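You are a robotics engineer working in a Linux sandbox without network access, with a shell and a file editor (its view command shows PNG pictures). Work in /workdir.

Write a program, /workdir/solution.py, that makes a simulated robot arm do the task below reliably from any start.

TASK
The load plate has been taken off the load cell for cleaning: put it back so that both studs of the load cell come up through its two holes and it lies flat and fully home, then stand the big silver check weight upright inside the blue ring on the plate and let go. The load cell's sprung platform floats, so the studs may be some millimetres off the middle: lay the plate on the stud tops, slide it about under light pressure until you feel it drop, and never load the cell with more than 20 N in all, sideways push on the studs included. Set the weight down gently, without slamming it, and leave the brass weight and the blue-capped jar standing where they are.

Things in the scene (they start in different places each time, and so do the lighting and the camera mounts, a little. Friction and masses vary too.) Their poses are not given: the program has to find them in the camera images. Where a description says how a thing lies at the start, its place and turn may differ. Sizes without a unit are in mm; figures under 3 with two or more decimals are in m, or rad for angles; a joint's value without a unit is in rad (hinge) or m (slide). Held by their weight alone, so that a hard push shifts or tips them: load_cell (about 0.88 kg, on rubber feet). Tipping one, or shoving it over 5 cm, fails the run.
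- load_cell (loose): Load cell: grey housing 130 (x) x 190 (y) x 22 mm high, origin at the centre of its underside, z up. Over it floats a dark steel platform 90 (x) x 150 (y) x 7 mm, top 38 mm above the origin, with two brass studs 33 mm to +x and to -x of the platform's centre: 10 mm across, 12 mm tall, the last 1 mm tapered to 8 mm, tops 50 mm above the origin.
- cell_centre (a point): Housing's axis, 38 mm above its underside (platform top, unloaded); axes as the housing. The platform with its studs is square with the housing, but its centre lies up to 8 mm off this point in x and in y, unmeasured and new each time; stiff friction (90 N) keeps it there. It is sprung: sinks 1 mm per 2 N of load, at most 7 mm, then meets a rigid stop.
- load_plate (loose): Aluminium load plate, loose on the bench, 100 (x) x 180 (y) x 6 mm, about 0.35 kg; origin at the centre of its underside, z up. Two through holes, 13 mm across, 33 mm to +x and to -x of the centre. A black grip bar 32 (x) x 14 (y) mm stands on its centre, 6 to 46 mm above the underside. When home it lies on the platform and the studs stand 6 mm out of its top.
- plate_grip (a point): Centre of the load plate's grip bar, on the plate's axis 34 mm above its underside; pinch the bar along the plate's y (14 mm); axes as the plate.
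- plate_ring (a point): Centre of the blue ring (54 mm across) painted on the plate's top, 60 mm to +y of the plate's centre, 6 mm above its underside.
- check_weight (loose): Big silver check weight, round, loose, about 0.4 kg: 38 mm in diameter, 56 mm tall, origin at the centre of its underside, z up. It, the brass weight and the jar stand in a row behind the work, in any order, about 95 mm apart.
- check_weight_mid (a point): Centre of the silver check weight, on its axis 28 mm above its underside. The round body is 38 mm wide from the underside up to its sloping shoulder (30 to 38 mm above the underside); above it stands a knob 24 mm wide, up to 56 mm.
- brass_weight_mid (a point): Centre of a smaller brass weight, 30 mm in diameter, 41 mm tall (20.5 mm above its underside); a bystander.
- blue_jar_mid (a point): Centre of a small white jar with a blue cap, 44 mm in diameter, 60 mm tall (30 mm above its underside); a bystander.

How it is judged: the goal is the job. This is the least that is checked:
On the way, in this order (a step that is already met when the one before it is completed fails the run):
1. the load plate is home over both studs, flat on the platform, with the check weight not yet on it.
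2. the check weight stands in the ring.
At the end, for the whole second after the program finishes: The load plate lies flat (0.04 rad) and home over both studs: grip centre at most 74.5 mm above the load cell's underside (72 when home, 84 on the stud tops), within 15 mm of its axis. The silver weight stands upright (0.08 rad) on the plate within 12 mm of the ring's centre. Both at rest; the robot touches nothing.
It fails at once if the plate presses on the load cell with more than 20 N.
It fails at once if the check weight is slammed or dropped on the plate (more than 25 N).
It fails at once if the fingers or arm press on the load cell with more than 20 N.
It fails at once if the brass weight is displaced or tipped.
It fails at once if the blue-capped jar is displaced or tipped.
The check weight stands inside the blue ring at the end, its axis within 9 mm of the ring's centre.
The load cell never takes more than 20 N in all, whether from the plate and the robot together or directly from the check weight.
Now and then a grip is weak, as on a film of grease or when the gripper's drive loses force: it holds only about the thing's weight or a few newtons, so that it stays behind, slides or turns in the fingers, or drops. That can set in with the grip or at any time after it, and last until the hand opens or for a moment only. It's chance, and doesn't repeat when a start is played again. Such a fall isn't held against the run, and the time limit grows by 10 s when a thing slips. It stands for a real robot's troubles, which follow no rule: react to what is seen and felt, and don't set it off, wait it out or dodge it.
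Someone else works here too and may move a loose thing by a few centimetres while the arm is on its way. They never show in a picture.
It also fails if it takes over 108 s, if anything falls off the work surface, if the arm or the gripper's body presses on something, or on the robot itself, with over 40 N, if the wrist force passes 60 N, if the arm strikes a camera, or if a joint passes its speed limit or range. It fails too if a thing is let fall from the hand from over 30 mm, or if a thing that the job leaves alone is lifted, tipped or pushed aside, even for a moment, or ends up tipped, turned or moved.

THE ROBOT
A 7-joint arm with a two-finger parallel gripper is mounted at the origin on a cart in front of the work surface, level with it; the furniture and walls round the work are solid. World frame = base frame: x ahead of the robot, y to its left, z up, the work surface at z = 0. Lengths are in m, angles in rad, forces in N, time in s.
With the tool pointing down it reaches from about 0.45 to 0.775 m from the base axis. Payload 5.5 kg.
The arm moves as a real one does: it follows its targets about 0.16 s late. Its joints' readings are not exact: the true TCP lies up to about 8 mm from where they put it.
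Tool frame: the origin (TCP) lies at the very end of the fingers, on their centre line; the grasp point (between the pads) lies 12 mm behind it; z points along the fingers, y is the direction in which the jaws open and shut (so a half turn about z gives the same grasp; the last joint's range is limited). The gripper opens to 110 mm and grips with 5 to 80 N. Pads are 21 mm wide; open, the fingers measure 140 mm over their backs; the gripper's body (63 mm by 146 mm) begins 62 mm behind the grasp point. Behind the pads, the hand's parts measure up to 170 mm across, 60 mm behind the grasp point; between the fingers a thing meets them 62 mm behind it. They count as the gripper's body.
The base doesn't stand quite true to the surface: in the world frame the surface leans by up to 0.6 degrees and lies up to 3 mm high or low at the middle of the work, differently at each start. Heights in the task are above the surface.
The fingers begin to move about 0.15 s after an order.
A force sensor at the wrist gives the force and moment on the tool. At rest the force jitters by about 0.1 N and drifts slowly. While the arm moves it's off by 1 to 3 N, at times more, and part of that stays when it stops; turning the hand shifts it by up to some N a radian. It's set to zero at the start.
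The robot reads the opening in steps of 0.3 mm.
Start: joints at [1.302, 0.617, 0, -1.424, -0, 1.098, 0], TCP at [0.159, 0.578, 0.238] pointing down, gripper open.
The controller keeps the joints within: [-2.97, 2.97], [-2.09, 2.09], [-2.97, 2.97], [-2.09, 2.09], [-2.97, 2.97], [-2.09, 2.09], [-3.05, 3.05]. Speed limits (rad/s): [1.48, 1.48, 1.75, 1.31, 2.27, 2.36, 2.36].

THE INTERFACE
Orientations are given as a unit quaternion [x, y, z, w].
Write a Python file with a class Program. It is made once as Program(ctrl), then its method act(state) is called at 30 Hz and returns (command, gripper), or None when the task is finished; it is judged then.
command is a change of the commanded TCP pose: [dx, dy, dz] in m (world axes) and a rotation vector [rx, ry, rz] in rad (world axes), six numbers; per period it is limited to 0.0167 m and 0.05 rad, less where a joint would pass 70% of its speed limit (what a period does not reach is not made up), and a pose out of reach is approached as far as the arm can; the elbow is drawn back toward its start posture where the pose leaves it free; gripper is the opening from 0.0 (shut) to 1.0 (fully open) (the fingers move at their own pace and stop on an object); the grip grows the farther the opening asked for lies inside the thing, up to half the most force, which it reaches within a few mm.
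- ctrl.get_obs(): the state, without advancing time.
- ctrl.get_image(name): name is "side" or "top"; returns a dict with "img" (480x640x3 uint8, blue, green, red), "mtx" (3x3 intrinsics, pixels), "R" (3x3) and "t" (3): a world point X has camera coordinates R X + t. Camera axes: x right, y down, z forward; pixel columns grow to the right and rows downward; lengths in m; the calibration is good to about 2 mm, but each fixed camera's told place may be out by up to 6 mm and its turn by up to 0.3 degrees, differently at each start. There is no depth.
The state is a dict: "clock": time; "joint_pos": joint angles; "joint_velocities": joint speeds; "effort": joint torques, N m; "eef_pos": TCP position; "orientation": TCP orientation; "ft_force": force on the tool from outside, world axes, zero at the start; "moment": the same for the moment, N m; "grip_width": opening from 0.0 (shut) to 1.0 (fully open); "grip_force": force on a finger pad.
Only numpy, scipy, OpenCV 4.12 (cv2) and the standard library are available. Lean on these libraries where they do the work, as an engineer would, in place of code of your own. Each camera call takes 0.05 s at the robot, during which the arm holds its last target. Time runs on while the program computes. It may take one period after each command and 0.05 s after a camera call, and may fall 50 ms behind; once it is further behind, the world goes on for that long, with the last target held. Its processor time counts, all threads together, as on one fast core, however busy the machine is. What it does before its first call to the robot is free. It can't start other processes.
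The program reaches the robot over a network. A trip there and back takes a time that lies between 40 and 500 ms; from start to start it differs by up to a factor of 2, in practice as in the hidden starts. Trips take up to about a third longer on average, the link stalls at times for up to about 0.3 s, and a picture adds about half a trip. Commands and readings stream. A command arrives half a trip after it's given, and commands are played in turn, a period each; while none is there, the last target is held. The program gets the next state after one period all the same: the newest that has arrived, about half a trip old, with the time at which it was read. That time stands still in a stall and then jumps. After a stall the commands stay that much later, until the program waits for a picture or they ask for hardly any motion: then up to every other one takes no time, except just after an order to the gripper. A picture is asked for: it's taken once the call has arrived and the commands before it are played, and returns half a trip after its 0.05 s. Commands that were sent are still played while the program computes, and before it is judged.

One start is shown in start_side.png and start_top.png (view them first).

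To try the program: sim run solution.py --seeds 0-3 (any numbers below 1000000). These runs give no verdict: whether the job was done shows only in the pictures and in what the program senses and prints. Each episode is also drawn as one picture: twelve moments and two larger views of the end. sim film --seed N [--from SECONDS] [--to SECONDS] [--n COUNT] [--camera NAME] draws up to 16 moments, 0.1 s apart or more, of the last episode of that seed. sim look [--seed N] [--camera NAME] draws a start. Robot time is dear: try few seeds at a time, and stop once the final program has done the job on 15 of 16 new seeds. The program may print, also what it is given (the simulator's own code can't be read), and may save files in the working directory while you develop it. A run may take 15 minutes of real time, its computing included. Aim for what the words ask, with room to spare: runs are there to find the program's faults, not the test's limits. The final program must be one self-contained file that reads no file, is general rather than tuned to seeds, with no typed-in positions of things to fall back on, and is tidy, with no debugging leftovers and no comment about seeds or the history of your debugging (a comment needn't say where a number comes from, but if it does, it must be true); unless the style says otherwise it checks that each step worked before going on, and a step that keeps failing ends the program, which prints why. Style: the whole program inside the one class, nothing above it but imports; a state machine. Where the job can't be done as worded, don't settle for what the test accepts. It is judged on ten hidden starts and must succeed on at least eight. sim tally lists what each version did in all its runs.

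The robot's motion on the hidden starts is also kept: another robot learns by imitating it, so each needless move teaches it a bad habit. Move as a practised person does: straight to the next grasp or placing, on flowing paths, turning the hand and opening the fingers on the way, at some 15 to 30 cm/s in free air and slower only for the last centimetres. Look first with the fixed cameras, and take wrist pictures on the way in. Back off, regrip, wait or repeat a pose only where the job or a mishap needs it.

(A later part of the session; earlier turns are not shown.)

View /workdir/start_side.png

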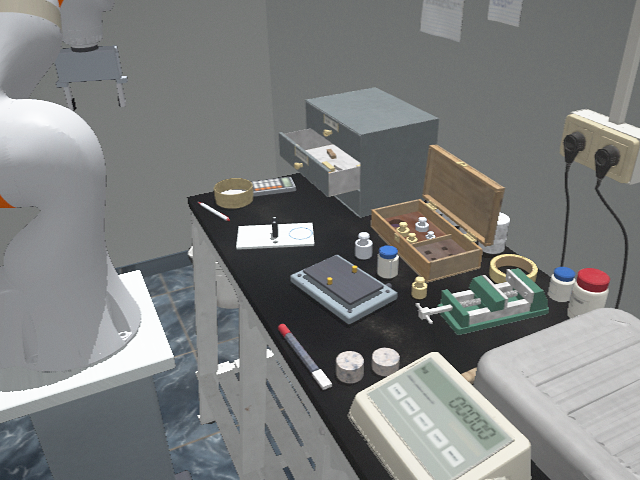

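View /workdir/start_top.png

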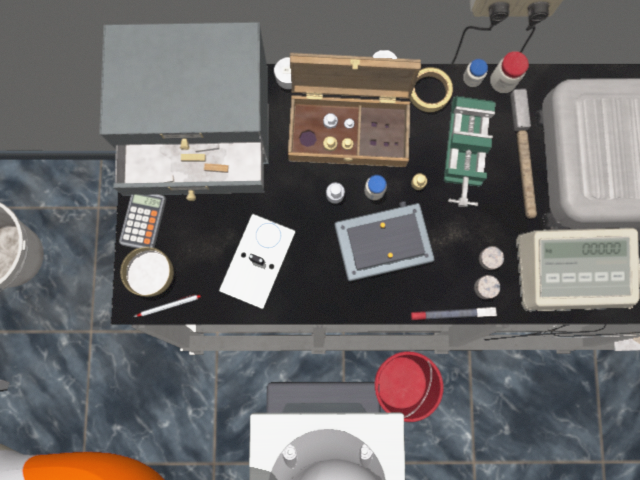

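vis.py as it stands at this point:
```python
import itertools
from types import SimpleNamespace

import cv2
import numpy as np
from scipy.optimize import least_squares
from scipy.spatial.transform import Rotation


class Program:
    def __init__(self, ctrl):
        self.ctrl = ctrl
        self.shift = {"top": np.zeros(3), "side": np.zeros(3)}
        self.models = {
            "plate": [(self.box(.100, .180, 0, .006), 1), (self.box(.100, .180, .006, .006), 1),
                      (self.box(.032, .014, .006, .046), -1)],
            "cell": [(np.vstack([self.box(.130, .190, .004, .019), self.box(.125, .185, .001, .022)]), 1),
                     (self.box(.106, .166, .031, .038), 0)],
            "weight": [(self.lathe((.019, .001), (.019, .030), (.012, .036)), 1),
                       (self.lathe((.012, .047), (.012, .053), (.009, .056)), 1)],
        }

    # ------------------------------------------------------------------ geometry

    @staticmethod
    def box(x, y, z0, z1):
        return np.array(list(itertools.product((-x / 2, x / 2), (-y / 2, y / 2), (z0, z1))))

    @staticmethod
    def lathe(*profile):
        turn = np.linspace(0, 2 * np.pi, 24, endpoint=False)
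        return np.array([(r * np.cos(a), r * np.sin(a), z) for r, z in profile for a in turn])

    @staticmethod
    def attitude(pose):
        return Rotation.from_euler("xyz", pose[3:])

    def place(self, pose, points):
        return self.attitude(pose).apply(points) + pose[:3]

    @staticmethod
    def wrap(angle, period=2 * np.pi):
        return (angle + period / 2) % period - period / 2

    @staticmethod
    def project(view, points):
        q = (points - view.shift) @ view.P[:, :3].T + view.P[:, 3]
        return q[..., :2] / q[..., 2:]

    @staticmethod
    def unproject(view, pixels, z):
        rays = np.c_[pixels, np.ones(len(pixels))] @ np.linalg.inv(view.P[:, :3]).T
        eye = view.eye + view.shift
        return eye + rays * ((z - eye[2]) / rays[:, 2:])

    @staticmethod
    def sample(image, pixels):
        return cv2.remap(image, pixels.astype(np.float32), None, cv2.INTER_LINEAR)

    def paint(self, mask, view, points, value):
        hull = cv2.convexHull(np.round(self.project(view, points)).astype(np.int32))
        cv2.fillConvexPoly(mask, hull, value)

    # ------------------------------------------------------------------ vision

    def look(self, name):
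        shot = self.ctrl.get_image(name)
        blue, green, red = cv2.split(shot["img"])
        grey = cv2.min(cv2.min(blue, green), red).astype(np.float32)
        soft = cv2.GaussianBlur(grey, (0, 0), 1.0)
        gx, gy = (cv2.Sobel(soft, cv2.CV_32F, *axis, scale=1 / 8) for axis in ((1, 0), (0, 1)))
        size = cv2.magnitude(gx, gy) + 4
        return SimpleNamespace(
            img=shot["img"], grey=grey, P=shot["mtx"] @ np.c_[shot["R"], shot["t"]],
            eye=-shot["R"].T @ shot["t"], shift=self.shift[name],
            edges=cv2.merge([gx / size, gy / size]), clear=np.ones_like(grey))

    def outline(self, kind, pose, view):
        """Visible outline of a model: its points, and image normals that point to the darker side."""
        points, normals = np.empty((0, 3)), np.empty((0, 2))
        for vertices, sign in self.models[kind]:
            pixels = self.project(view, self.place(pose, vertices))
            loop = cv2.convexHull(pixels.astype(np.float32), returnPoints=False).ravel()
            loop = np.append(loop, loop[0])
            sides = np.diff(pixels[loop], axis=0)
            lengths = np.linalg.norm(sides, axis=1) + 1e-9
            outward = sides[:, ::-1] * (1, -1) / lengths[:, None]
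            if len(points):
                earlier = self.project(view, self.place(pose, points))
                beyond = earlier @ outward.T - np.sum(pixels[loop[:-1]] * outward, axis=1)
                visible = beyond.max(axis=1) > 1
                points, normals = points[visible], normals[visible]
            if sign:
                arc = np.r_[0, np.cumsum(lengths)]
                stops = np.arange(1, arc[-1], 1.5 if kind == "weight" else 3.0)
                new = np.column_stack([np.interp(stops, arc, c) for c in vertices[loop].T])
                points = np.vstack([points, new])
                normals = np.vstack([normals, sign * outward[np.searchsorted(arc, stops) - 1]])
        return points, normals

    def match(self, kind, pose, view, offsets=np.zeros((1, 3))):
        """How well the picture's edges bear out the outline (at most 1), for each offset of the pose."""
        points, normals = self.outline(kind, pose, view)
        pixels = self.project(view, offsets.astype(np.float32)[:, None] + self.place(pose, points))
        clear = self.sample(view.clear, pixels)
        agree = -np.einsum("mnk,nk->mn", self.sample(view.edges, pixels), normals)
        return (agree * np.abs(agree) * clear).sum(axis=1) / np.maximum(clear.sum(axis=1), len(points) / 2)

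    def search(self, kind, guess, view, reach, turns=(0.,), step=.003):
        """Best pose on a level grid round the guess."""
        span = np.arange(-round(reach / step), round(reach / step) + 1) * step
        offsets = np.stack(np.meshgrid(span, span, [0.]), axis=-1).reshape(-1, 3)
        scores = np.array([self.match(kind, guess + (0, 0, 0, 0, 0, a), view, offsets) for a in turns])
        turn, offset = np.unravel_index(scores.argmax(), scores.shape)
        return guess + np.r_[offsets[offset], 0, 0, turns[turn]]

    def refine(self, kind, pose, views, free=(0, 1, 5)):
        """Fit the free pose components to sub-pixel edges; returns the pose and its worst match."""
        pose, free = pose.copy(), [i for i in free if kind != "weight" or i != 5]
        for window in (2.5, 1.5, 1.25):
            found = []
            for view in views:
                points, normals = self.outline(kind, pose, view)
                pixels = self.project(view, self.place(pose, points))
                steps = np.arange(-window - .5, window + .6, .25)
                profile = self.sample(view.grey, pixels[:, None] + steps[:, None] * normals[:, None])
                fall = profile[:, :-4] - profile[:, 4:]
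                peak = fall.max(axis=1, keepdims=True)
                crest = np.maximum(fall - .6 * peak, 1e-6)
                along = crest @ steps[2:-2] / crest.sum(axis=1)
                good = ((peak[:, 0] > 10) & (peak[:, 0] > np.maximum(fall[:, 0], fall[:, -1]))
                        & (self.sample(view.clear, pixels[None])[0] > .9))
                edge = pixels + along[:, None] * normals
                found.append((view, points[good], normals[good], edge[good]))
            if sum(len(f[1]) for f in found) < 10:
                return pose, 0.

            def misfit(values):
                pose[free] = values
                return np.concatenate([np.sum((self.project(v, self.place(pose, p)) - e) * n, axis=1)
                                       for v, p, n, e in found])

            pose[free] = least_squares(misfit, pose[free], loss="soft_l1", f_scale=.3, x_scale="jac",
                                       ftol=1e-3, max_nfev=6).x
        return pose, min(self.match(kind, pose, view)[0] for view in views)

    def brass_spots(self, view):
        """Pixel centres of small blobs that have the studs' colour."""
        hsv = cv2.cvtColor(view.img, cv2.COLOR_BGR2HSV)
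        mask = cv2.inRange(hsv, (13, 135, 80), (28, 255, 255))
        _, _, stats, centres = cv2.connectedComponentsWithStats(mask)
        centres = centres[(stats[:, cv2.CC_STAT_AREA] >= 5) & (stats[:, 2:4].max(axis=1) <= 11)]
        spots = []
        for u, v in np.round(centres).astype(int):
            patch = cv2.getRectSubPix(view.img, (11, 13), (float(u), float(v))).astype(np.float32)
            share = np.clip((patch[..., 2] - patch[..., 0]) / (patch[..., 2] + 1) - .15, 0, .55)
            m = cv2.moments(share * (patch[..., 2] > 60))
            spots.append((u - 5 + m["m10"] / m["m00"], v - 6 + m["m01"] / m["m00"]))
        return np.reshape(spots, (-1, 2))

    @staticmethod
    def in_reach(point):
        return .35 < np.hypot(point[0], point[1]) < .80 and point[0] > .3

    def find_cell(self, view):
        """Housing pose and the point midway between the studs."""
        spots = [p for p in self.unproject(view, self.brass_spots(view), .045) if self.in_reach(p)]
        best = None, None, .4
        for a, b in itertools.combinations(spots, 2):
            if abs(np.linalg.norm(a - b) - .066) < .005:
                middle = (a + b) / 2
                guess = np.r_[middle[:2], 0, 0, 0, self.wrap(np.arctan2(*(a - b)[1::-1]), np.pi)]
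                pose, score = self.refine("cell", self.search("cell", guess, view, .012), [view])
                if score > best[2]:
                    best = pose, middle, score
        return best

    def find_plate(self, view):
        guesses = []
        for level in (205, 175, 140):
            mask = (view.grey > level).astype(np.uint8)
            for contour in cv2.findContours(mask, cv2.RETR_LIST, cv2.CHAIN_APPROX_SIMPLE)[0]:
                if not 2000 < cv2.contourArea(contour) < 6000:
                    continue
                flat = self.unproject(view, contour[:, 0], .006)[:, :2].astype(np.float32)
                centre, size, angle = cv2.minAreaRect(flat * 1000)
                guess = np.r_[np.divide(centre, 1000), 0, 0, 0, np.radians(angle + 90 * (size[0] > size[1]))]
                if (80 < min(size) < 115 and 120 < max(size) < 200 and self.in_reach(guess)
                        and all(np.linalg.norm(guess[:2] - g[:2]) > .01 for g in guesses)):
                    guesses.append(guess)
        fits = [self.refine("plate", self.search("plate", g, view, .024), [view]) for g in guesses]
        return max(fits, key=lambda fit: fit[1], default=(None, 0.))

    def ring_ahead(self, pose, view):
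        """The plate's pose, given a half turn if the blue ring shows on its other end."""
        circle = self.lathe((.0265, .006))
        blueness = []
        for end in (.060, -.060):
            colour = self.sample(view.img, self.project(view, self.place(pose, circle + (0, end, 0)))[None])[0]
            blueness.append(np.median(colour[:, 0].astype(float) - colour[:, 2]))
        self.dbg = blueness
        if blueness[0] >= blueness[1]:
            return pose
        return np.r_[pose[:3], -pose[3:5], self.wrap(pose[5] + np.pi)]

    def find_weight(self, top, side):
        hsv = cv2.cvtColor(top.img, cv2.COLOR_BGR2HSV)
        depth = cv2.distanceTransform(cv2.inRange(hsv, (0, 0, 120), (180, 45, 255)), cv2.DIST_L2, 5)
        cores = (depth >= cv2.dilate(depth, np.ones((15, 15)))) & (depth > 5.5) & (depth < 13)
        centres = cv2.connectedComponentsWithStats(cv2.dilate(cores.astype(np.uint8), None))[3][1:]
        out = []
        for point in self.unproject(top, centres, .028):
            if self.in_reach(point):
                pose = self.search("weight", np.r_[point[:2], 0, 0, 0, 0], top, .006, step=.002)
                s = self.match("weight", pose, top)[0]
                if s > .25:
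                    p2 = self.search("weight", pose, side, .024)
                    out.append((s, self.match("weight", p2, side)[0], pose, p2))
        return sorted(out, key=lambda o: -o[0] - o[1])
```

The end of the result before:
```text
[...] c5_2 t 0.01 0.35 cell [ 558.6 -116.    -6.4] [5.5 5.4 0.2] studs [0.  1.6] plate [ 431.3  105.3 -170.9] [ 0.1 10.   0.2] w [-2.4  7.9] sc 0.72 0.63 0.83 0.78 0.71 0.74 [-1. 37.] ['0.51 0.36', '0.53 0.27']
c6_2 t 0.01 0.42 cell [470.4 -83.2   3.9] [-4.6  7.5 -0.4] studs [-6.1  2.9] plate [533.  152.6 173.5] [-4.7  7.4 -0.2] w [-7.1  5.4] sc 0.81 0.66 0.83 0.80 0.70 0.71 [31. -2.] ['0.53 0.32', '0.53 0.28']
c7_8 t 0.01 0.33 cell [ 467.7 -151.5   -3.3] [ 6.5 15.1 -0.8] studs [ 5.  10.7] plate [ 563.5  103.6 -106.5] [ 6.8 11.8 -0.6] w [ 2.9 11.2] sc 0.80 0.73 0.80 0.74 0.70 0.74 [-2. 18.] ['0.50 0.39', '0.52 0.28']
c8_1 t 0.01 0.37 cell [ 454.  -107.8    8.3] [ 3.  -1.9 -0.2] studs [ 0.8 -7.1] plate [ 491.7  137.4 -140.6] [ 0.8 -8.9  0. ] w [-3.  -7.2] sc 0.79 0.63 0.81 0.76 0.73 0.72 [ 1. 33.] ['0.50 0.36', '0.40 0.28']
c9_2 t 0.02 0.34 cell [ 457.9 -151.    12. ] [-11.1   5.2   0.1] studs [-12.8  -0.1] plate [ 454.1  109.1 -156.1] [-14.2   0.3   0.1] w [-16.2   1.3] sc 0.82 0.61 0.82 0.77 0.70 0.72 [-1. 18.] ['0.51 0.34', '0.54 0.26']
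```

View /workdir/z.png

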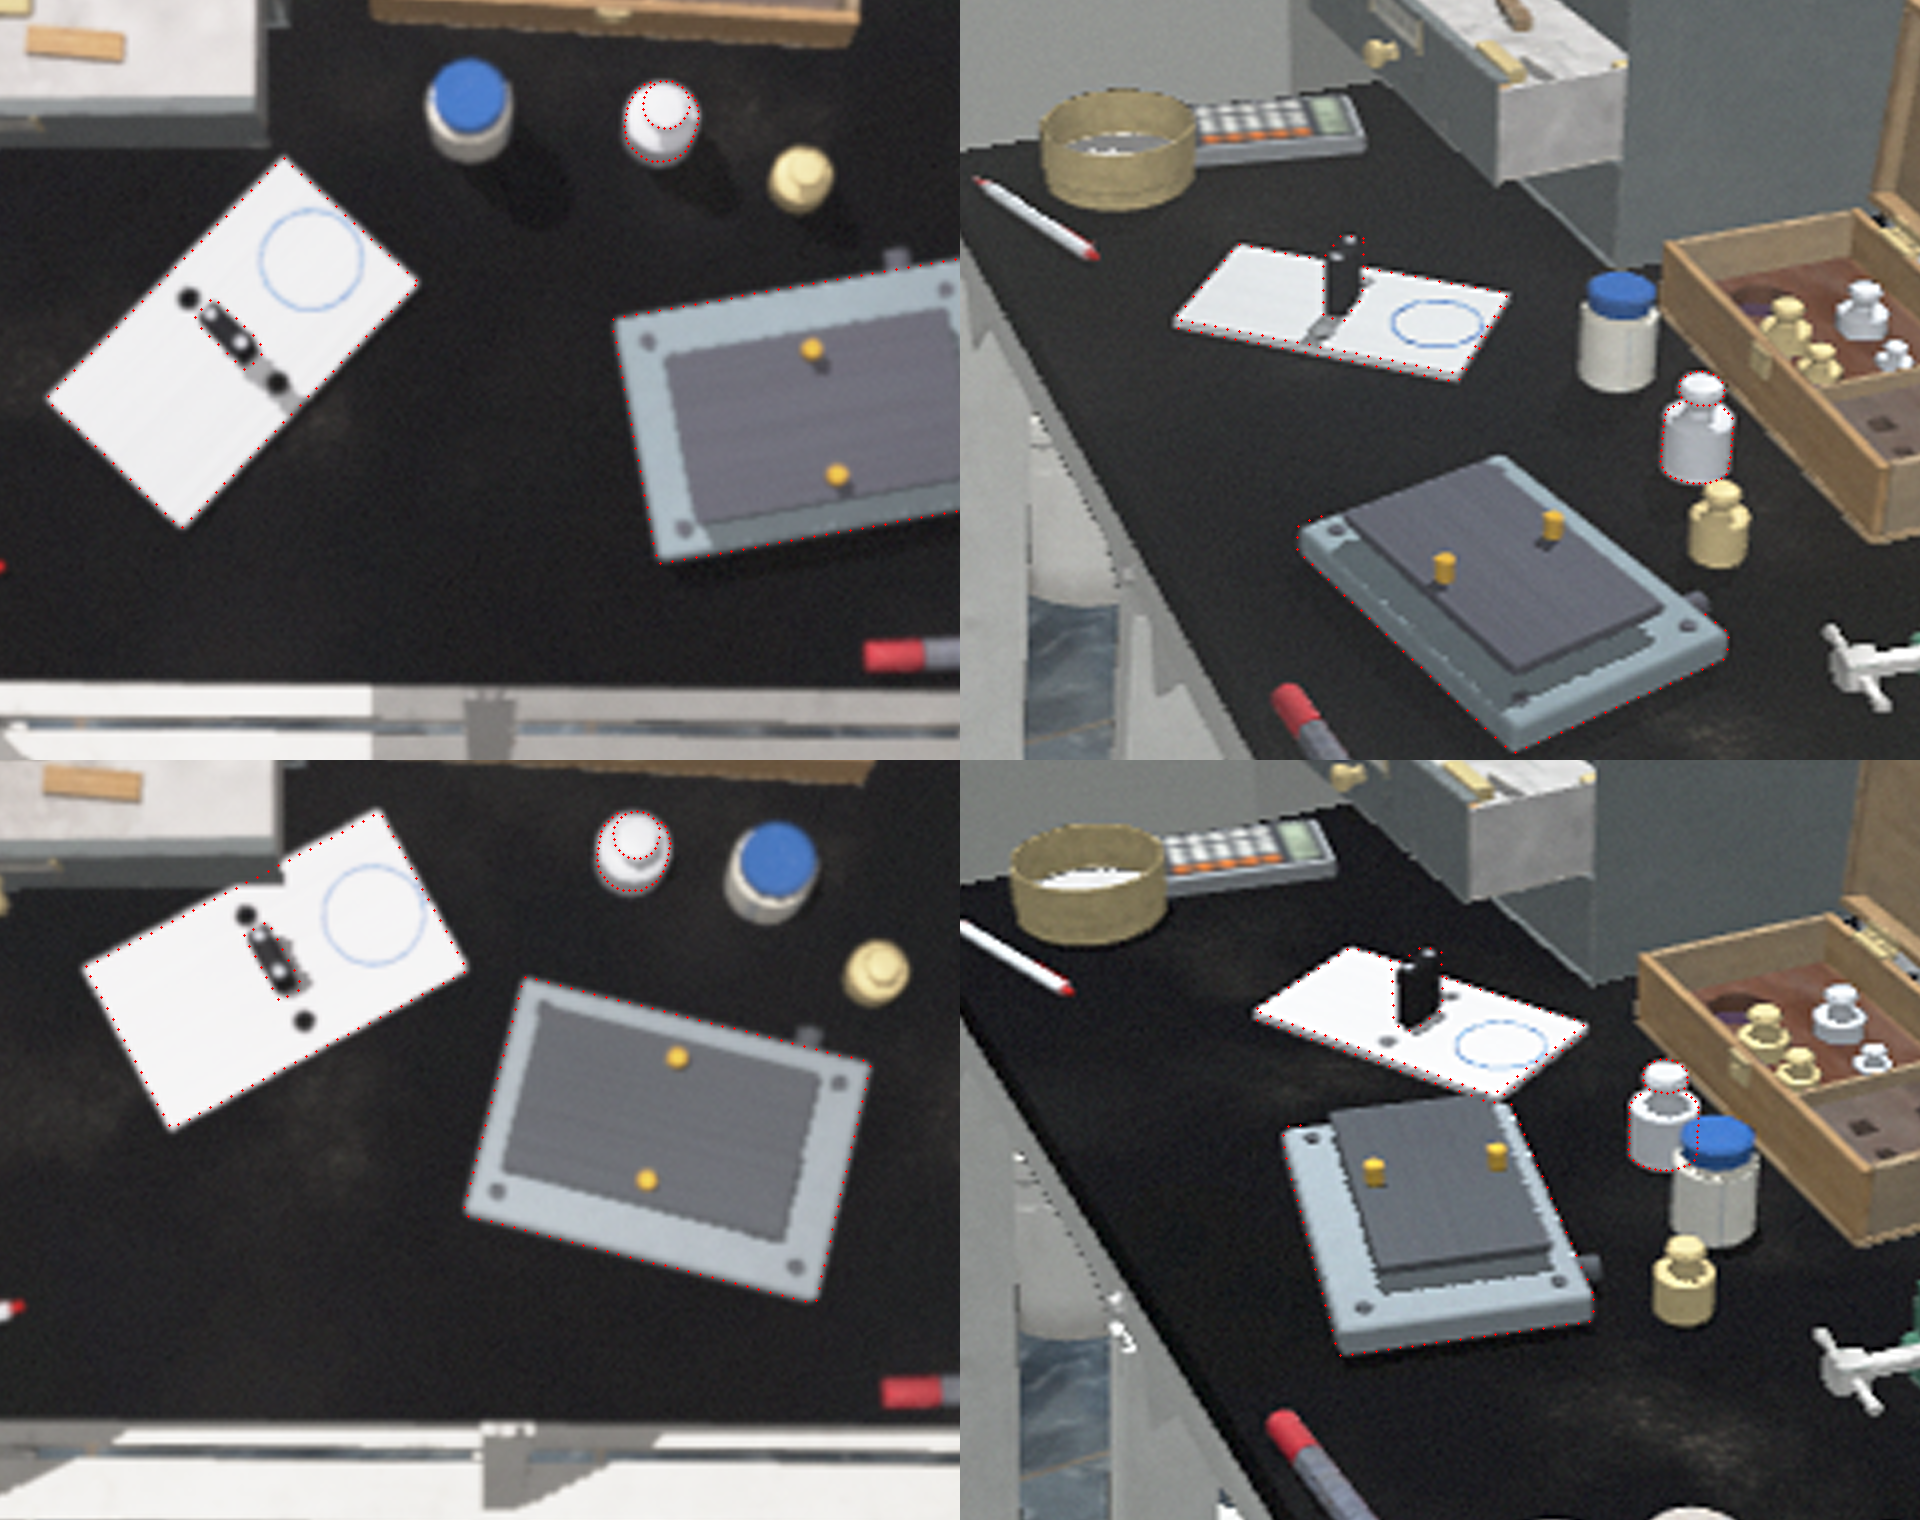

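```bash
cd /workdir; cat > solution.py <<'E'
import itertools
from collections import Counter
from types import SimpleNamespace

import cv2
import numpy as np
from scipy.optimize import least_squares
from scipy.spatial.transform import Rotation


class Program:
    """Puts the load plate back on the load cell and stands the check weight in its ring.

    A state machine: each state is a generator that yields one command per period and returns the
    name of the next state. A thing's pose is [x, y, z, roll, pitch, yaw] of its underside's centre.
    """

    DT = 1 / 30
    UP = np.array([0., 0., 1.])
    SPEED, ACCEL, TURN_RATE = .30, 1.0, 1.3     # peaks in free air
    FULL_OPENING, PAD = .110, .012
    SPRING = 2000.                              # of the cell's platform, N/m
    PLATFORM, STUD_TOP, PLATE_TOP = .038, .050, .006
    BAR_GRIP, WEIGHT_GRIP = .034, .025          # grasp point above the underside
    CARRY = .070                                # underside in transit: clears the studs and the jar
    MAX_TRIES = 4

    def __init__(self, ctrl):
        self.ctrl = ctrl
        self.models = {     # convex parts from back to front; +1 bright, -1 dark, 0 only hides
            "plate": [(self.box(.100, .180, 0, .006), 1), (self.box(.100, .180, .006, .006), 1),
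                      (self.box(.032, .014, .006, .046), -1)],
            "cell": [(np.vstack([self.box(.130, .190, .006, .020), self.box(.126, .186, .003, .022)]), 1),
                     (self.box(.106, .166, .031, .038), 0)],
            "weight": [(self.lathe((.019, .001), (.019, .030), (.012, .036)), 1),
                       (self.lathe((.012, .047), (.012, .053), (.009, .056)), 1)],
        }
        self.shift = {"top": np.zeros(3), "side": np.zeros(3)}
        self.bias = np.zeros(3)     # the arm's reading of a place minus the cameras'
        self.tries = Counter()
        self.state = self.pos = self.rot = None
        self.opening = self.FULL_OPENING
        self.tare = np.zeros(3)
        self.states = {state.__name__: state for state in (
            self.survey, self.reach_plate, self.grip_plate, self.carry_plate, self.lay_plate,
            self.slide_plate, self.check_home, self.reach_weight, self.grip_weight,
            self.carry_weight, self.set_weight, self.verify, self.withdraw)}
        self.routine = self.survey()

    def act(self, state):
        self.state = state
        if self.pos is None:
            self.pos, self.rot = self.tcp.copy(), Rotation.from_quat(state["orientation"])
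        while True:
            try:
                return next(self.routine)
            except StopIteration as done:
                if done.value is None:
                    return None
                self.routine = self.states[done.value]()

    def retry(self, why, state):
        """The state to go on with after a mishap, or None if that mishap keeps coming back."""
        self.tries[why] += 1
        if self.tries[why] >= self.MAX_TRIES:
            print(f"Giving up: {why}, {self.MAX_TRIES} times.")
            return None
        print(f"{self.state['clock']:.1f} s: {why}.")
        return state

    # ------------------------------------------------------------------ states

    def survey(self):
        """Find everything with both cameras, the arm being out of the way."""
        top, side = self.look("top"), self.look("side")
        cell, studs = self.find_cell(top)
        plate = self.find_plate(top)
        weight = self.find_weight(top, side)
        seen_cell, seen_studs = self.find_cell(side)
        for name, pose in (("load cell", cell), ("load cell", seen_cell), ("plate", plate), ("weight", weight)):
            if pose is None:
                yield from self.hold(.3)
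                return self.retry(f"the {name} is not to be seen", "survey")
        gap = seen_studs - studs
        sight = studs[:2] - side.eye[:2]
        sight = np.r_[sight / np.linalg.norm(sight), 0]
        common = .5 * gap - .3 * sight * (gap @ sight)
        self.shift["top"] += common
        self.shift["side"] += common - gap
        self.studs = studs + common
        self.cell = seen_cell + np.r_[common - gap, 0, 0, 0]
        self.cell_yaw = cell[5]
        self.plate, self.weight = plate + np.r_[common, 0, 0, 0], weight + np.r_[common, 0, 0, 0]
        self.map_clutter(top)
        self.seen = {k: self.refine(k, self.search(k, p, side, .009), [side])
                     for k, p in (("plate", self.plate), ("weight", self.weight), ("cell", self.cell))}
        return "reach_plate"

    def reach_plate(self):
        grasp = self.plan_plate_grasp()
        self.grasp = grasp
        back = -grasp.rot.apply(self.UP)
        far = np.linalg.norm(grasp.pos - self.pos) > .15
        yield from self.glide(grasp.pos + .05 * back, grasp.rot, landing=.06 * far * back, opening=grasp.opening)
        moved = self.recheck("plate", self.look("side"))
        if moved is None:
            return self.retry("the plate is gone from its place", "withdraw")
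        if moved.any():
            self.plate = self.plate + moved
            return self.retry("the plate was moved", "reach_plate")
        return "grip_plate"

    def grip_plate(self):
        if not (yield from self.grip(self.plate)):
            return self.retry("the grip on the plate failed", "withdraw")
        return "carry_plate"

    def carry_plate(self):
        goal = np.r_[self.studs[:2], self.STUD_TOP + .012, 0, 0, self.cell_yaw + self.grasp.flip]
        pos, rot = self.hand_for(goal)
        lift = self.CARRY - self.plate[2]
        arrived = yield from self.glide(pos, rot, lift=lift, landing=(self.CARRY - goal[2]) * self.UP,
                                        abort=self.lost_grip)
        if not arrived:
            return self.retry("the plate slipped out", "withdraw")
        yield from self.settle()
        view = self.look("side")
        self.plate, score = self.track("plate", goal, view, .024, np.radians([-3, 0, 3]))
        self.note("held", goal, self.plate, score)
        self.hide(view, self.place(self.plate, self.models["plate"][0][0]))
        moved = self.recheck("cell", view)
        self.aim = self.pos[:2] + self.studs[:2] - self.plate[:2]
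        self.aim_yaw = self.wrap(self.seen["cell"][0][5] - self.plate[5], np.pi)
        self.look("top")
        self.stud_level = pos[2] - .012
        return "lay_plate"

    def lay_plate(self):
        self.tare = self.force + self.tare
        yield from self.glide(np.r_[self.aim, self.pos[2] - .004], Rotation.from_rotvec(self.UP * self.aim_yaw) * self.rot)
        yield from self.press(6, self.stud_level - .022)
        self.note("level", self.surface() - self.stud_level)
        view = self.look("side")
        home = self.surface() < self.stud_level - .006
        goal = np.r_[self.studs[:2], (self.PLATFORM if home else self.STUD_TOP) - self.force[2] / self.SPRING, self.plate[3:]]
        self.plate, score = self.track("plate", goal, view, .012)
        self.note("contact", self.plate - goal, score)
        return "check_home" if home else "slide_plate"

    def slide_plate(self):
        level = self.surface()
        centre = self.pos[:2] + self.studs[:2] - self.plate[:2]
        turn = np.arange(0, 6 * np.pi, .1)
        for goal in centre + .0005 * turn[:, None] * np.c_[np.cos(turn), np.sin(turn)]:
            while np.linalg.norm(goal - self.pos[:2]) > .0002 and self.surface() > level - .002:
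                step = goal - self.pos[:2]
                step *= min(1, .006 * self.DT / np.linalg.norm(step))
                yield self.command(np.r_[self.pos[:2] + step, self.bear(5)])
        if self.surface() > level - .002:
            return None
        yield from self.press(6, level - .02)
        self.note("level", self.surface() - level)
        view = self.look("side")
        goal = np.r_[self.studs[:2], self.PLATFORM - self.force[2] / self.SPRING, self.plate[3:]]
        self.plate, score = self.track("plate", goal, view, .012)
        self.note("contact", self.plate - goal, score)
        return "check_home"

    def check_home(self):
        across = self.rot.apply([0, 1, 0])
        self.note("tcp-plate", self.tcp - self.plate[:3])
        self.bias = across * (across @ (self.tcp - self.plate[:3]))
        self.plate[2] = self.PLATFORM - .0017
        yield from self.release(.064)
        return "reach_weight"

    def reach_weight(self):
        self.grasp = self.plan_weight_grasp()
        yield from self.glide(self.grasp.pos + .065 * self.UP, self.grasp.rot, lift=max(0, .105 - self.pos[2]),
                              landing=.025 * self.UP, opening=self.grasp.opening)
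        moved = self.recheck("weight", self.look("side"))
        if moved is None:
            return self.retry("the weight is gone from its place", "withdraw")
        if moved.any():
            self.weight = self.weight + moved
            return self.retry("the weight was moved", "reach_weight")
        return "grip_weight"

    def grip_weight(self):
        if not (yield from self.grip(self.weight)):
            return self.retry("the grip on the weight failed", "withdraw")
        return "carry_weight"

    def carry_weight(self):
        self.ring = self.place(self.plate, [0, .060, self.PLATE_TOP])
        goal = np.r_[self.ring + .012 * self.UP, 0, 0, 0]
        pos, rot = self.hand_for(goal)
        arrived = yield from self.glide(pos, rot, lift=.095, landing=(.095 - goal[2]) * self.UP, abort=self.lost_grip)
        if not arrived:
            return self.retry("the weight slipped out", "withdraw")
        yield from self.settle()
        view = self.look("side")
        self.weight, score = self.track("weight", goal, view, .018)
        self.note("held weight", self.weight - goal, score)
        return "set_weight"

    def set_weight(self):
        self.tare = self.force + self.tare
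        start = self.pos[2]
        yield from self.press(5, start - .025)
        self.note("level", self.surface() - start)
        yield from self.release(.056)
        yield from self.glide(self.pos + .065 * self.UP, self.rot)
        return "verify"

    def verify(self):
        goal = np.r_[self.ring - .002 * self.UP, 0, 0, 0]
        self.weight, score = self.track("weight", goal, self.look("side"), .018)
        self.note("final", self.weight - goal, score)
        yield from self.hold(.1)
        return None

    def withdraw(self):
        yield from self.hold(.1)
        return None

    def note(self, *a):
        pass

    # ------------------------------------------------------------------ sensing and moving

    @property
    def tcp(self):
        return np.asarray(self.state["eef_pos"], float)

    @property
    def force(self):
        return np.asarray(self.state["ft_force"], float) - self.tare

    @property
    def width(self):
        return self.state["grip_width"] * self.FULL_OPENING

    def command(self, pos, rot=None):
        rot = self.rot if rot is None else rot
        change = np.r_[pos - self.pos, (rot * self.rot.inv()).as_rotvec()]
        self.pos, self.rot = np.array(pos), rot
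        return change, self.opening / self.FULL_OPENING

    def hold(self, seconds, until=lambda: False):
        for _ in range(round(seconds / self.DT)):
            if until():
                return True
            yield self.command(self.pos)
        return until()

    def settle(self):
        yield from self.hold(1.5, lambda: np.linalg.norm(self.tcp - self.pos) < .0015)

    @staticmethod
    def hand(yaw, tilt=0., roll=0.):
        """Tool orientation: pointing down, jaws across the yaw, tilted about the jaws' axis."""
        return Rotation.from_euler("ZYX", [yaw, tilt, roll]) * Rotation.from_rotvec([0, np.pi, 0])

    def hand_angles(self, pos, rot):
        """Inverse of hand(), with the yaw unwrapped as the last joint's range demands."""
        yaw, tilt, roll = (rot * self.hand(0).inv()).as_euler("ZYX")
        bearing = np.arctan2(pos[1], pos[0])
        return np.array([bearing + self.wrap(yaw - bearing), tilt, roll])

    def glide(self, goal, rot, lift=0., landing=np.zeros(3), opening=None, abort=lambda: False):
        """One flowing move of overlapping legs: a lift, a turning traverse and a landing."""
        start, angles = self.pos.copy(), self.hand_angles(self.pos, self.rot)
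        turn = self.hand_angles(goal, rot) - angles
        legs = np.array([lift * self.UP, goal + landing - start - lift * self.UP, -landing])
        lengths = np.linalg.norm(legs, axis=1)
        spans = np.maximum(1.5 * lengths / self.SPEED, np.sqrt(6 * lengths / self.ACCEL)) + 1e-6
        spans[1] = max(spans[1], 1.5 * np.linalg.norm(turn) / self.TURN_RATE)
        begins = np.array([0, .55 * spans[0], 0])
        begins[2] = begins[1] + spans[1] - min(.55 * spans[2], .5 * spans[1])
        end, time, pace = (begins + spans).max(), 0., 1.
        while time < end and pace > 0:
            if pace < 1 or abort():
                pace -= .2
            time += pace * self.DT
            phase = np.clip((time - begins) / spans, 0, 1)
            share = phase ** 2 * (3 - 2 * phase)
            if opening is not None and time > begins[1]:
                self.opening = opening
            yield self.command(start + share @ legs, self.hand(*(angles + share[1] * turn)))
        return pace == 1

    def surface(self):
        """Height of the hand at which what it presses on would be unloaded."""
        return self.tcp[2] + self.force[2] / self.SPRING

    def bear(self, load):
        """Next target height for pressing on the cell; being tied to a reading, no delay can overload it."""
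        step = .03 * self.DT
        return np.clip(self.surface() - load / self.SPRING, self.pos[2] - step, self.pos[2] + step)

    def press(self, load, floor):
        for _ in range(round(6 / self.DT)):
            if self.force[2] > load:
                return True
            if self.tcp[2] < floor:
                break
            yield self.command(np.r_[self.pos[:2], self.bear(load + 3)])
        return False

    def grip(self, pose):
        grasp = self.grasp
        yield from self.glide(grasp.pos, grasp.rot)
        self.opening = 0.
        yield from self.hold(2, lambda: self.state["grip_force"] > 25 and abs(self.width - grasp.width) < .003)
        self.held_offset = self.rot.inv().apply(pose[:3] + self.bias - self.pos)
        self.held_rot = self.rot.inv() * self.attitude(pose)
        return self.state["grip_force"] > 25 and abs(self.width - grasp.width) < .003

    def lost_grip(self):
        return self.width < self.grasp.width - .004

    def release(self, opening):
        self.opening = opening
        yield from self.hold(2, lambda: self.width > self.grasp.width + .004)

    def hand_for(self, pose):
        """Where the hand must be for the thing in it to have this pose."""
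        rot = self.attitude(pose) * self.held_rot.inv()
        return pose[:3] + self.bias - rot.apply(self.held_offset), rot

    # ------------------------------------------------------------------ choosing grasps

    def hand_parts(self, opening):
        """Corners of the two fingers and of the gripper's body, in the tool frame."""
        finger = self.box(.022, .015, -.074, 0)
        side = np.array([0, opening / 2 + .0075, 0])
        return finger + side, finger - side, self.box(.063, .146, -.150, -.074)

    def map_clutter(self, top):
        """Distance maps, in the top picture, to anything on the bench and to bulky grey furniture."""
        hsv = cv2.cvtColor(top.img, cv2.COLOR_BGR2HSV)
        things = (hsv[..., 2] > 95).astype(np.uint8)
        self.paint(things, top, self.place(self.plate, self.box(.112, .192, 0, .006)), 0)
        self.paint(things, top, self.place(self.weight, self.lathe((.024, 0), (.024, .056))), 0)
        self.paint(things, top, self.place(self.cell, self.box(.146, .206, 0, .022)), 0)
        self.paint(things, top, self.box(.8, 1.6, 0, 0), 0)
        bulk = cv2.morphologyEx(things & (hsv[..., 1] < 50), cv2.MORPH_OPEN, np.ones((23, 23)))
        furniture = things & cv2.dilate(bulk, np.ones((25, 25)))
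        self.top = top
        self.clutter, self.furniture = (
            .002 * (cv2.distanceTransform(1 - m, cv2.DIST_L2, 3) - cv2.distanceTransform(m, cv2.DIST_L2, 3))
            for m in (things, furniture))

    def crowding(self, pos, rot, opening):
        """Cost of a hand pose, which grows as the fingers near any thing or the body nears furniture."""
        fingers = np.array(list(itertools.product(
            (-.011, .011), (-opening / 2 - .015, -opening / 2, opening / 2, opening / 2 + .015), (0, -.02, -.04))))
        body = np.array(list(itertools.product((-.032, 0, .032), np.linspace(-.073, .073, 9), (-.074, -.1, -.125))))
        cost = 0.
        for points, room in ((fingers, self.clutter), (body, self.furniture)):
            pixels = self.project(self.top, rot.apply(points) + pos - self.bias)
            cost += (max(0., .016 - self.sample(room, pixels[None]).min()) / .006) ** 2
        return cost

    @staticmethod
    def reachable(pos, rot):
        """Whether the arm, elbow up, takes this pose with its joints short of their limits."""
        upper, fore = .42, .40
        wrist = pos - rot.apply([0, 0, .284]) - (0, 0, .36)
        span = np.linalg.norm(wrist)
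        if not .418 < span < .80:
            return False
        pitch = np.arccos(wrist[2] / span) + np.arccos((span ** 2 + fore ** 2 - upper ** 2) / (2 * span * fore))
        forearm = Rotation.from_euler("ZY", [np.arctan2(wrist[1], wrist[0]), pitch])
        _, bend, spin = (forearm.inv() * rot).as_euler("ZYZ")
        return .25 < bend < 2 and abs(spin) < 2.9

    def turning(self, *poses):
        angles = [self.hand_angles(*pose) for pose in ((self.pos, self.rot), *poses)]
        return np.linalg.norm(np.diff(angles, axis=0), axis=1).sum()

    def plan_plate_grasp(self):
        """Upright across the bar with the least turning; tilted, or by the bar's ends, only to clear furniture."""
        best = SimpleNamespace(cost=np.inf)
        bar = self.place(self.plate, self.BAR_GRIP * self.UP) + self.bias
        for ends, tilt in itertools.product((0, 1), np.radians([0, 12, -12, 22, -22, 32, -32])):
            handicap = 6 * ends + 5 * abs(tilt)
            width = .032 if ends else .014
            for half in (0, np.pi) if handicap < best.cost else ():
                on_plate = self.hand(half + ends * np.pi / 2, tilt)
                rot = self.attitude(self.plate) * on_plate
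                pos = bar + rot.apply(self.PAD * self.UP)
                cost = handicap + self.crowding(pos, rot, width + .036) + 100 * (not self.reachable(pos, rot))
                for flip in (0, np.pi):
                    rot_home = Rotation.from_rotvec((self.cell_yaw + flip) * self.UP) * on_plate
                    home = np.r_[self.studs[:2], self.PLATFORM + self.BAR_GRIP] + rot_home.apply(self.PAD * self.UP)
                    total = (cost + 100 * (not self.reachable(home, rot_home))
                             + .5 * self.turning((pos, rot), (home, rot_home)))
                    if total < best.cost:
                        best = SimpleNamespace(cost=total, pos=pos, rot=rot, flip=flip, width=width,
                                               opening=width + .036)
        self.note("grasp", best.cost, self.hand_angles(best.pos, best.rot), best.flip, best.width)
        return best

    def plan_weight_grasp(self):
        """From above, the jaws turned as little as the weight's neighbours allow."""
        pos = self.weight[:3] + (self.WEIGHT_GRIP - self.PAD) * self.UP + self.bias
        options = [self.hand(yaw) for yaw in self.hand_angles(self.pos, self.rot)[0] + np.radians(np.arange(-90, 91, 15))]
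        rot = min(options, key=lambda r: self.crowding(pos, r, .064) + self.turning((pos, r))
                  + 100 * (not self.reachable(pos, r)))
        return SimpleNamespace(pos=pos, rot=rot, width=.038, opening=.064)

    # ------------------------------------------------------------------ tracking

    def hide(self, view, points):
        mask = np.zeros(view.clear.shape, np.uint8)
        self.paint(mask, view, points, 1)
        view.clear[cv2.dilate(mask, np.ones((5, 5))) > 0] = 0

    def track(self, kind, guess, view, reach, turns=(0.,)):
        return self.refine(kind, self.search(kind, guess, view, reach, turns), [view])

    def recheck(self, kind, view):
        before, score_before = self.seen[kind]
        pose, score = self.refine(kind, before, [view])
        self.note("recheck", kind, pose - before, score, score_before)
        if score > .7 * score_before and np.linalg.norm((pose - before)[:2]) < .003:
            return np.zeros(6)
        turns = [0.] if kind == "weight" else np.radians(np.arange(-20, 21, 4))
        pose, score = self.refine(kind, self.search(kind, before, view, .06, turns, .004), [view])
        self.note("wide", kind, pose - before, score)
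        if score < .45:
            return None
        self.seen[kind] = pose, score
        return pose - before

E
python3 - <<'E'
v=open('vis.py').read()
v=v[v.index('    # ------------------------------------------------------------------ geometry'):]
v=v.replace('''        return SimpleNamespace(
            img=shot["img"], grey''','''        view = SimpleNamespace(
            img=shot["img"], grey''').replace('''clear=np.ones_like(grey))
''','''clear=np.ones_like(grey))
        self.state = self.ctrl.get_obs()
        for part in self.hand_parts(self.width):
            self.hide(view, self.rot.apply(part) + self.tcp - self.bias)
        return view
''').replace('.045) if','.044) if').replace('''                    best = pose, middle, score
        return best''','''                    best = pose, middle, score
        return best[:2]''').replace('''        return max(fits, key=lambda fit: fit[1], default=(None, 0.))''','''        pose, score = max(fits, key=lambda fit: fit[1], default=(None, 0.))
        return self.ring_ahead(pose, view) if score > .45 else None''').replace("        self.dbg = blueness\n","").replace('''        return sorted(out, key=lambda o: -o[0] - o[1])''','''        return self.refine("weight", max(out, key=lambda o: o[0] + o[1])[2], [top])[0]''')
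open('solution.py','a').write(v)
E
cat > devtail.py <<'E'


import pickle, time as _t
np.set_printoptions(precision=4, suppress=True, linewidth=200)
_Base = Program
class _Ctrl:
    def __init__(s, c, log): s.c, s.log = c, log
    def get_obs(s): return s.c.get_obs()
    def get_image(s, n):
        r = s.c.get_image(n); s.log['img'].append((n, r, s.c.get_obs())); return r
class Program(_Base):
    def __init__(s, ctrl):
        s.log = {'img': [], 'tr': [], 'notes': []}; s.last = None
        super().__init__(_Ctrl(ctrl, s.log))
    def note(s, *a):
        s.log['notes'].append((len(s.log['img']), pickle.loads(pickle.dumps(a))))
        print('   %.2f' % s.state['clock'], *[np.round(x, 4) if isinstance(x, float) else x for x in a])
    def act(s, st):
        try:
            r = super().act(st)
        except Exception:
            import traceback; print(traceback.format_exc()); r = None
        n = s.routine.__name__
        if n != s.last: print('%.2f %s' % (s.state['clock'], n)); s.last = n
        s.log['tr'].append((n, s.state, s.pos.copy(), s.rot.as_quat(), s.opening, s.tare.copy()))
        if r is None:
            k = int(abs(s.log['img'][0][1]['t'][0]) * 1e6); print('log', k)
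            s.log['vars'] = {a: b for a, b in vars(s).items() if isinstance(b, (np.ndarray, float)) or a in ('shift', 'seen')}
            pickle.dump(s.log, open('/workdir/logs/%d.pkl' % k, 'wb'))
        return r
E
mkdir -p logs; cat solution.py devtail.py > dev.py; time sim run dev.py --seeds 1
```

```text
seed 1: ran (18.34 s, 0.09 s of it while the program computed)
  peaks (forces smoothed over 0.04 s; joint_speed as a share of its limit): {'wrist_N': 22.31, 'joint_speed': 0.47}
  printed:
       0.37 grasp 0.8431 [-0.0794  0.      0.    ] 0 0.014
    0.37 reach_plate
       3.78 recheck plate [-0.0002  0.0003  0.      0.      0.      0.0059] 0.7801 0.8152
    3.78 grip_plate
    4.75 carry_plate
       7.07 held [ 0.4909 -0.143   0.062   0.      0.      0.2253] [ 0.4875 -0.1464  0.062   0.      0.      0.2212] 0.7113
       7.07 recheck cell [ 0.0001 -0.      0.      0.      0.     -0.0019] 0.7047 0.7117
    7.27 lay_plate
       9.20 level -0.0111
       9.41 contact [ 0.0006  0.0008  0.      0.      0.     -0.0073] 0.6716
       9.41 tcp-plate [0.0027 0.0027 0.0227]
    9.41 check_home
    9.71 reach_weight
       11.42 recheck weight [0.0003 0.0008 0.     0.     0.     0.    ] 0.7224 0.7792
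    11.42 grip_weight
    12.43 carry_weight
       14.54 held weight [-0.0132 -0.0199  0.      0.      0.      0.    ] 0.3113
    14.54 set_weight
       15.63 level -0.0098
       16.83 final [-0.0031  0.0025  0.      0.      0.      0.    ] 0.3105
    16.83 verify
    log 18288
seed 1 drawn, picture: /workdir/pics/film_17_1.png
1 run

real	0m36.946s
user	0m0.024s
sys	0m0.020s
```

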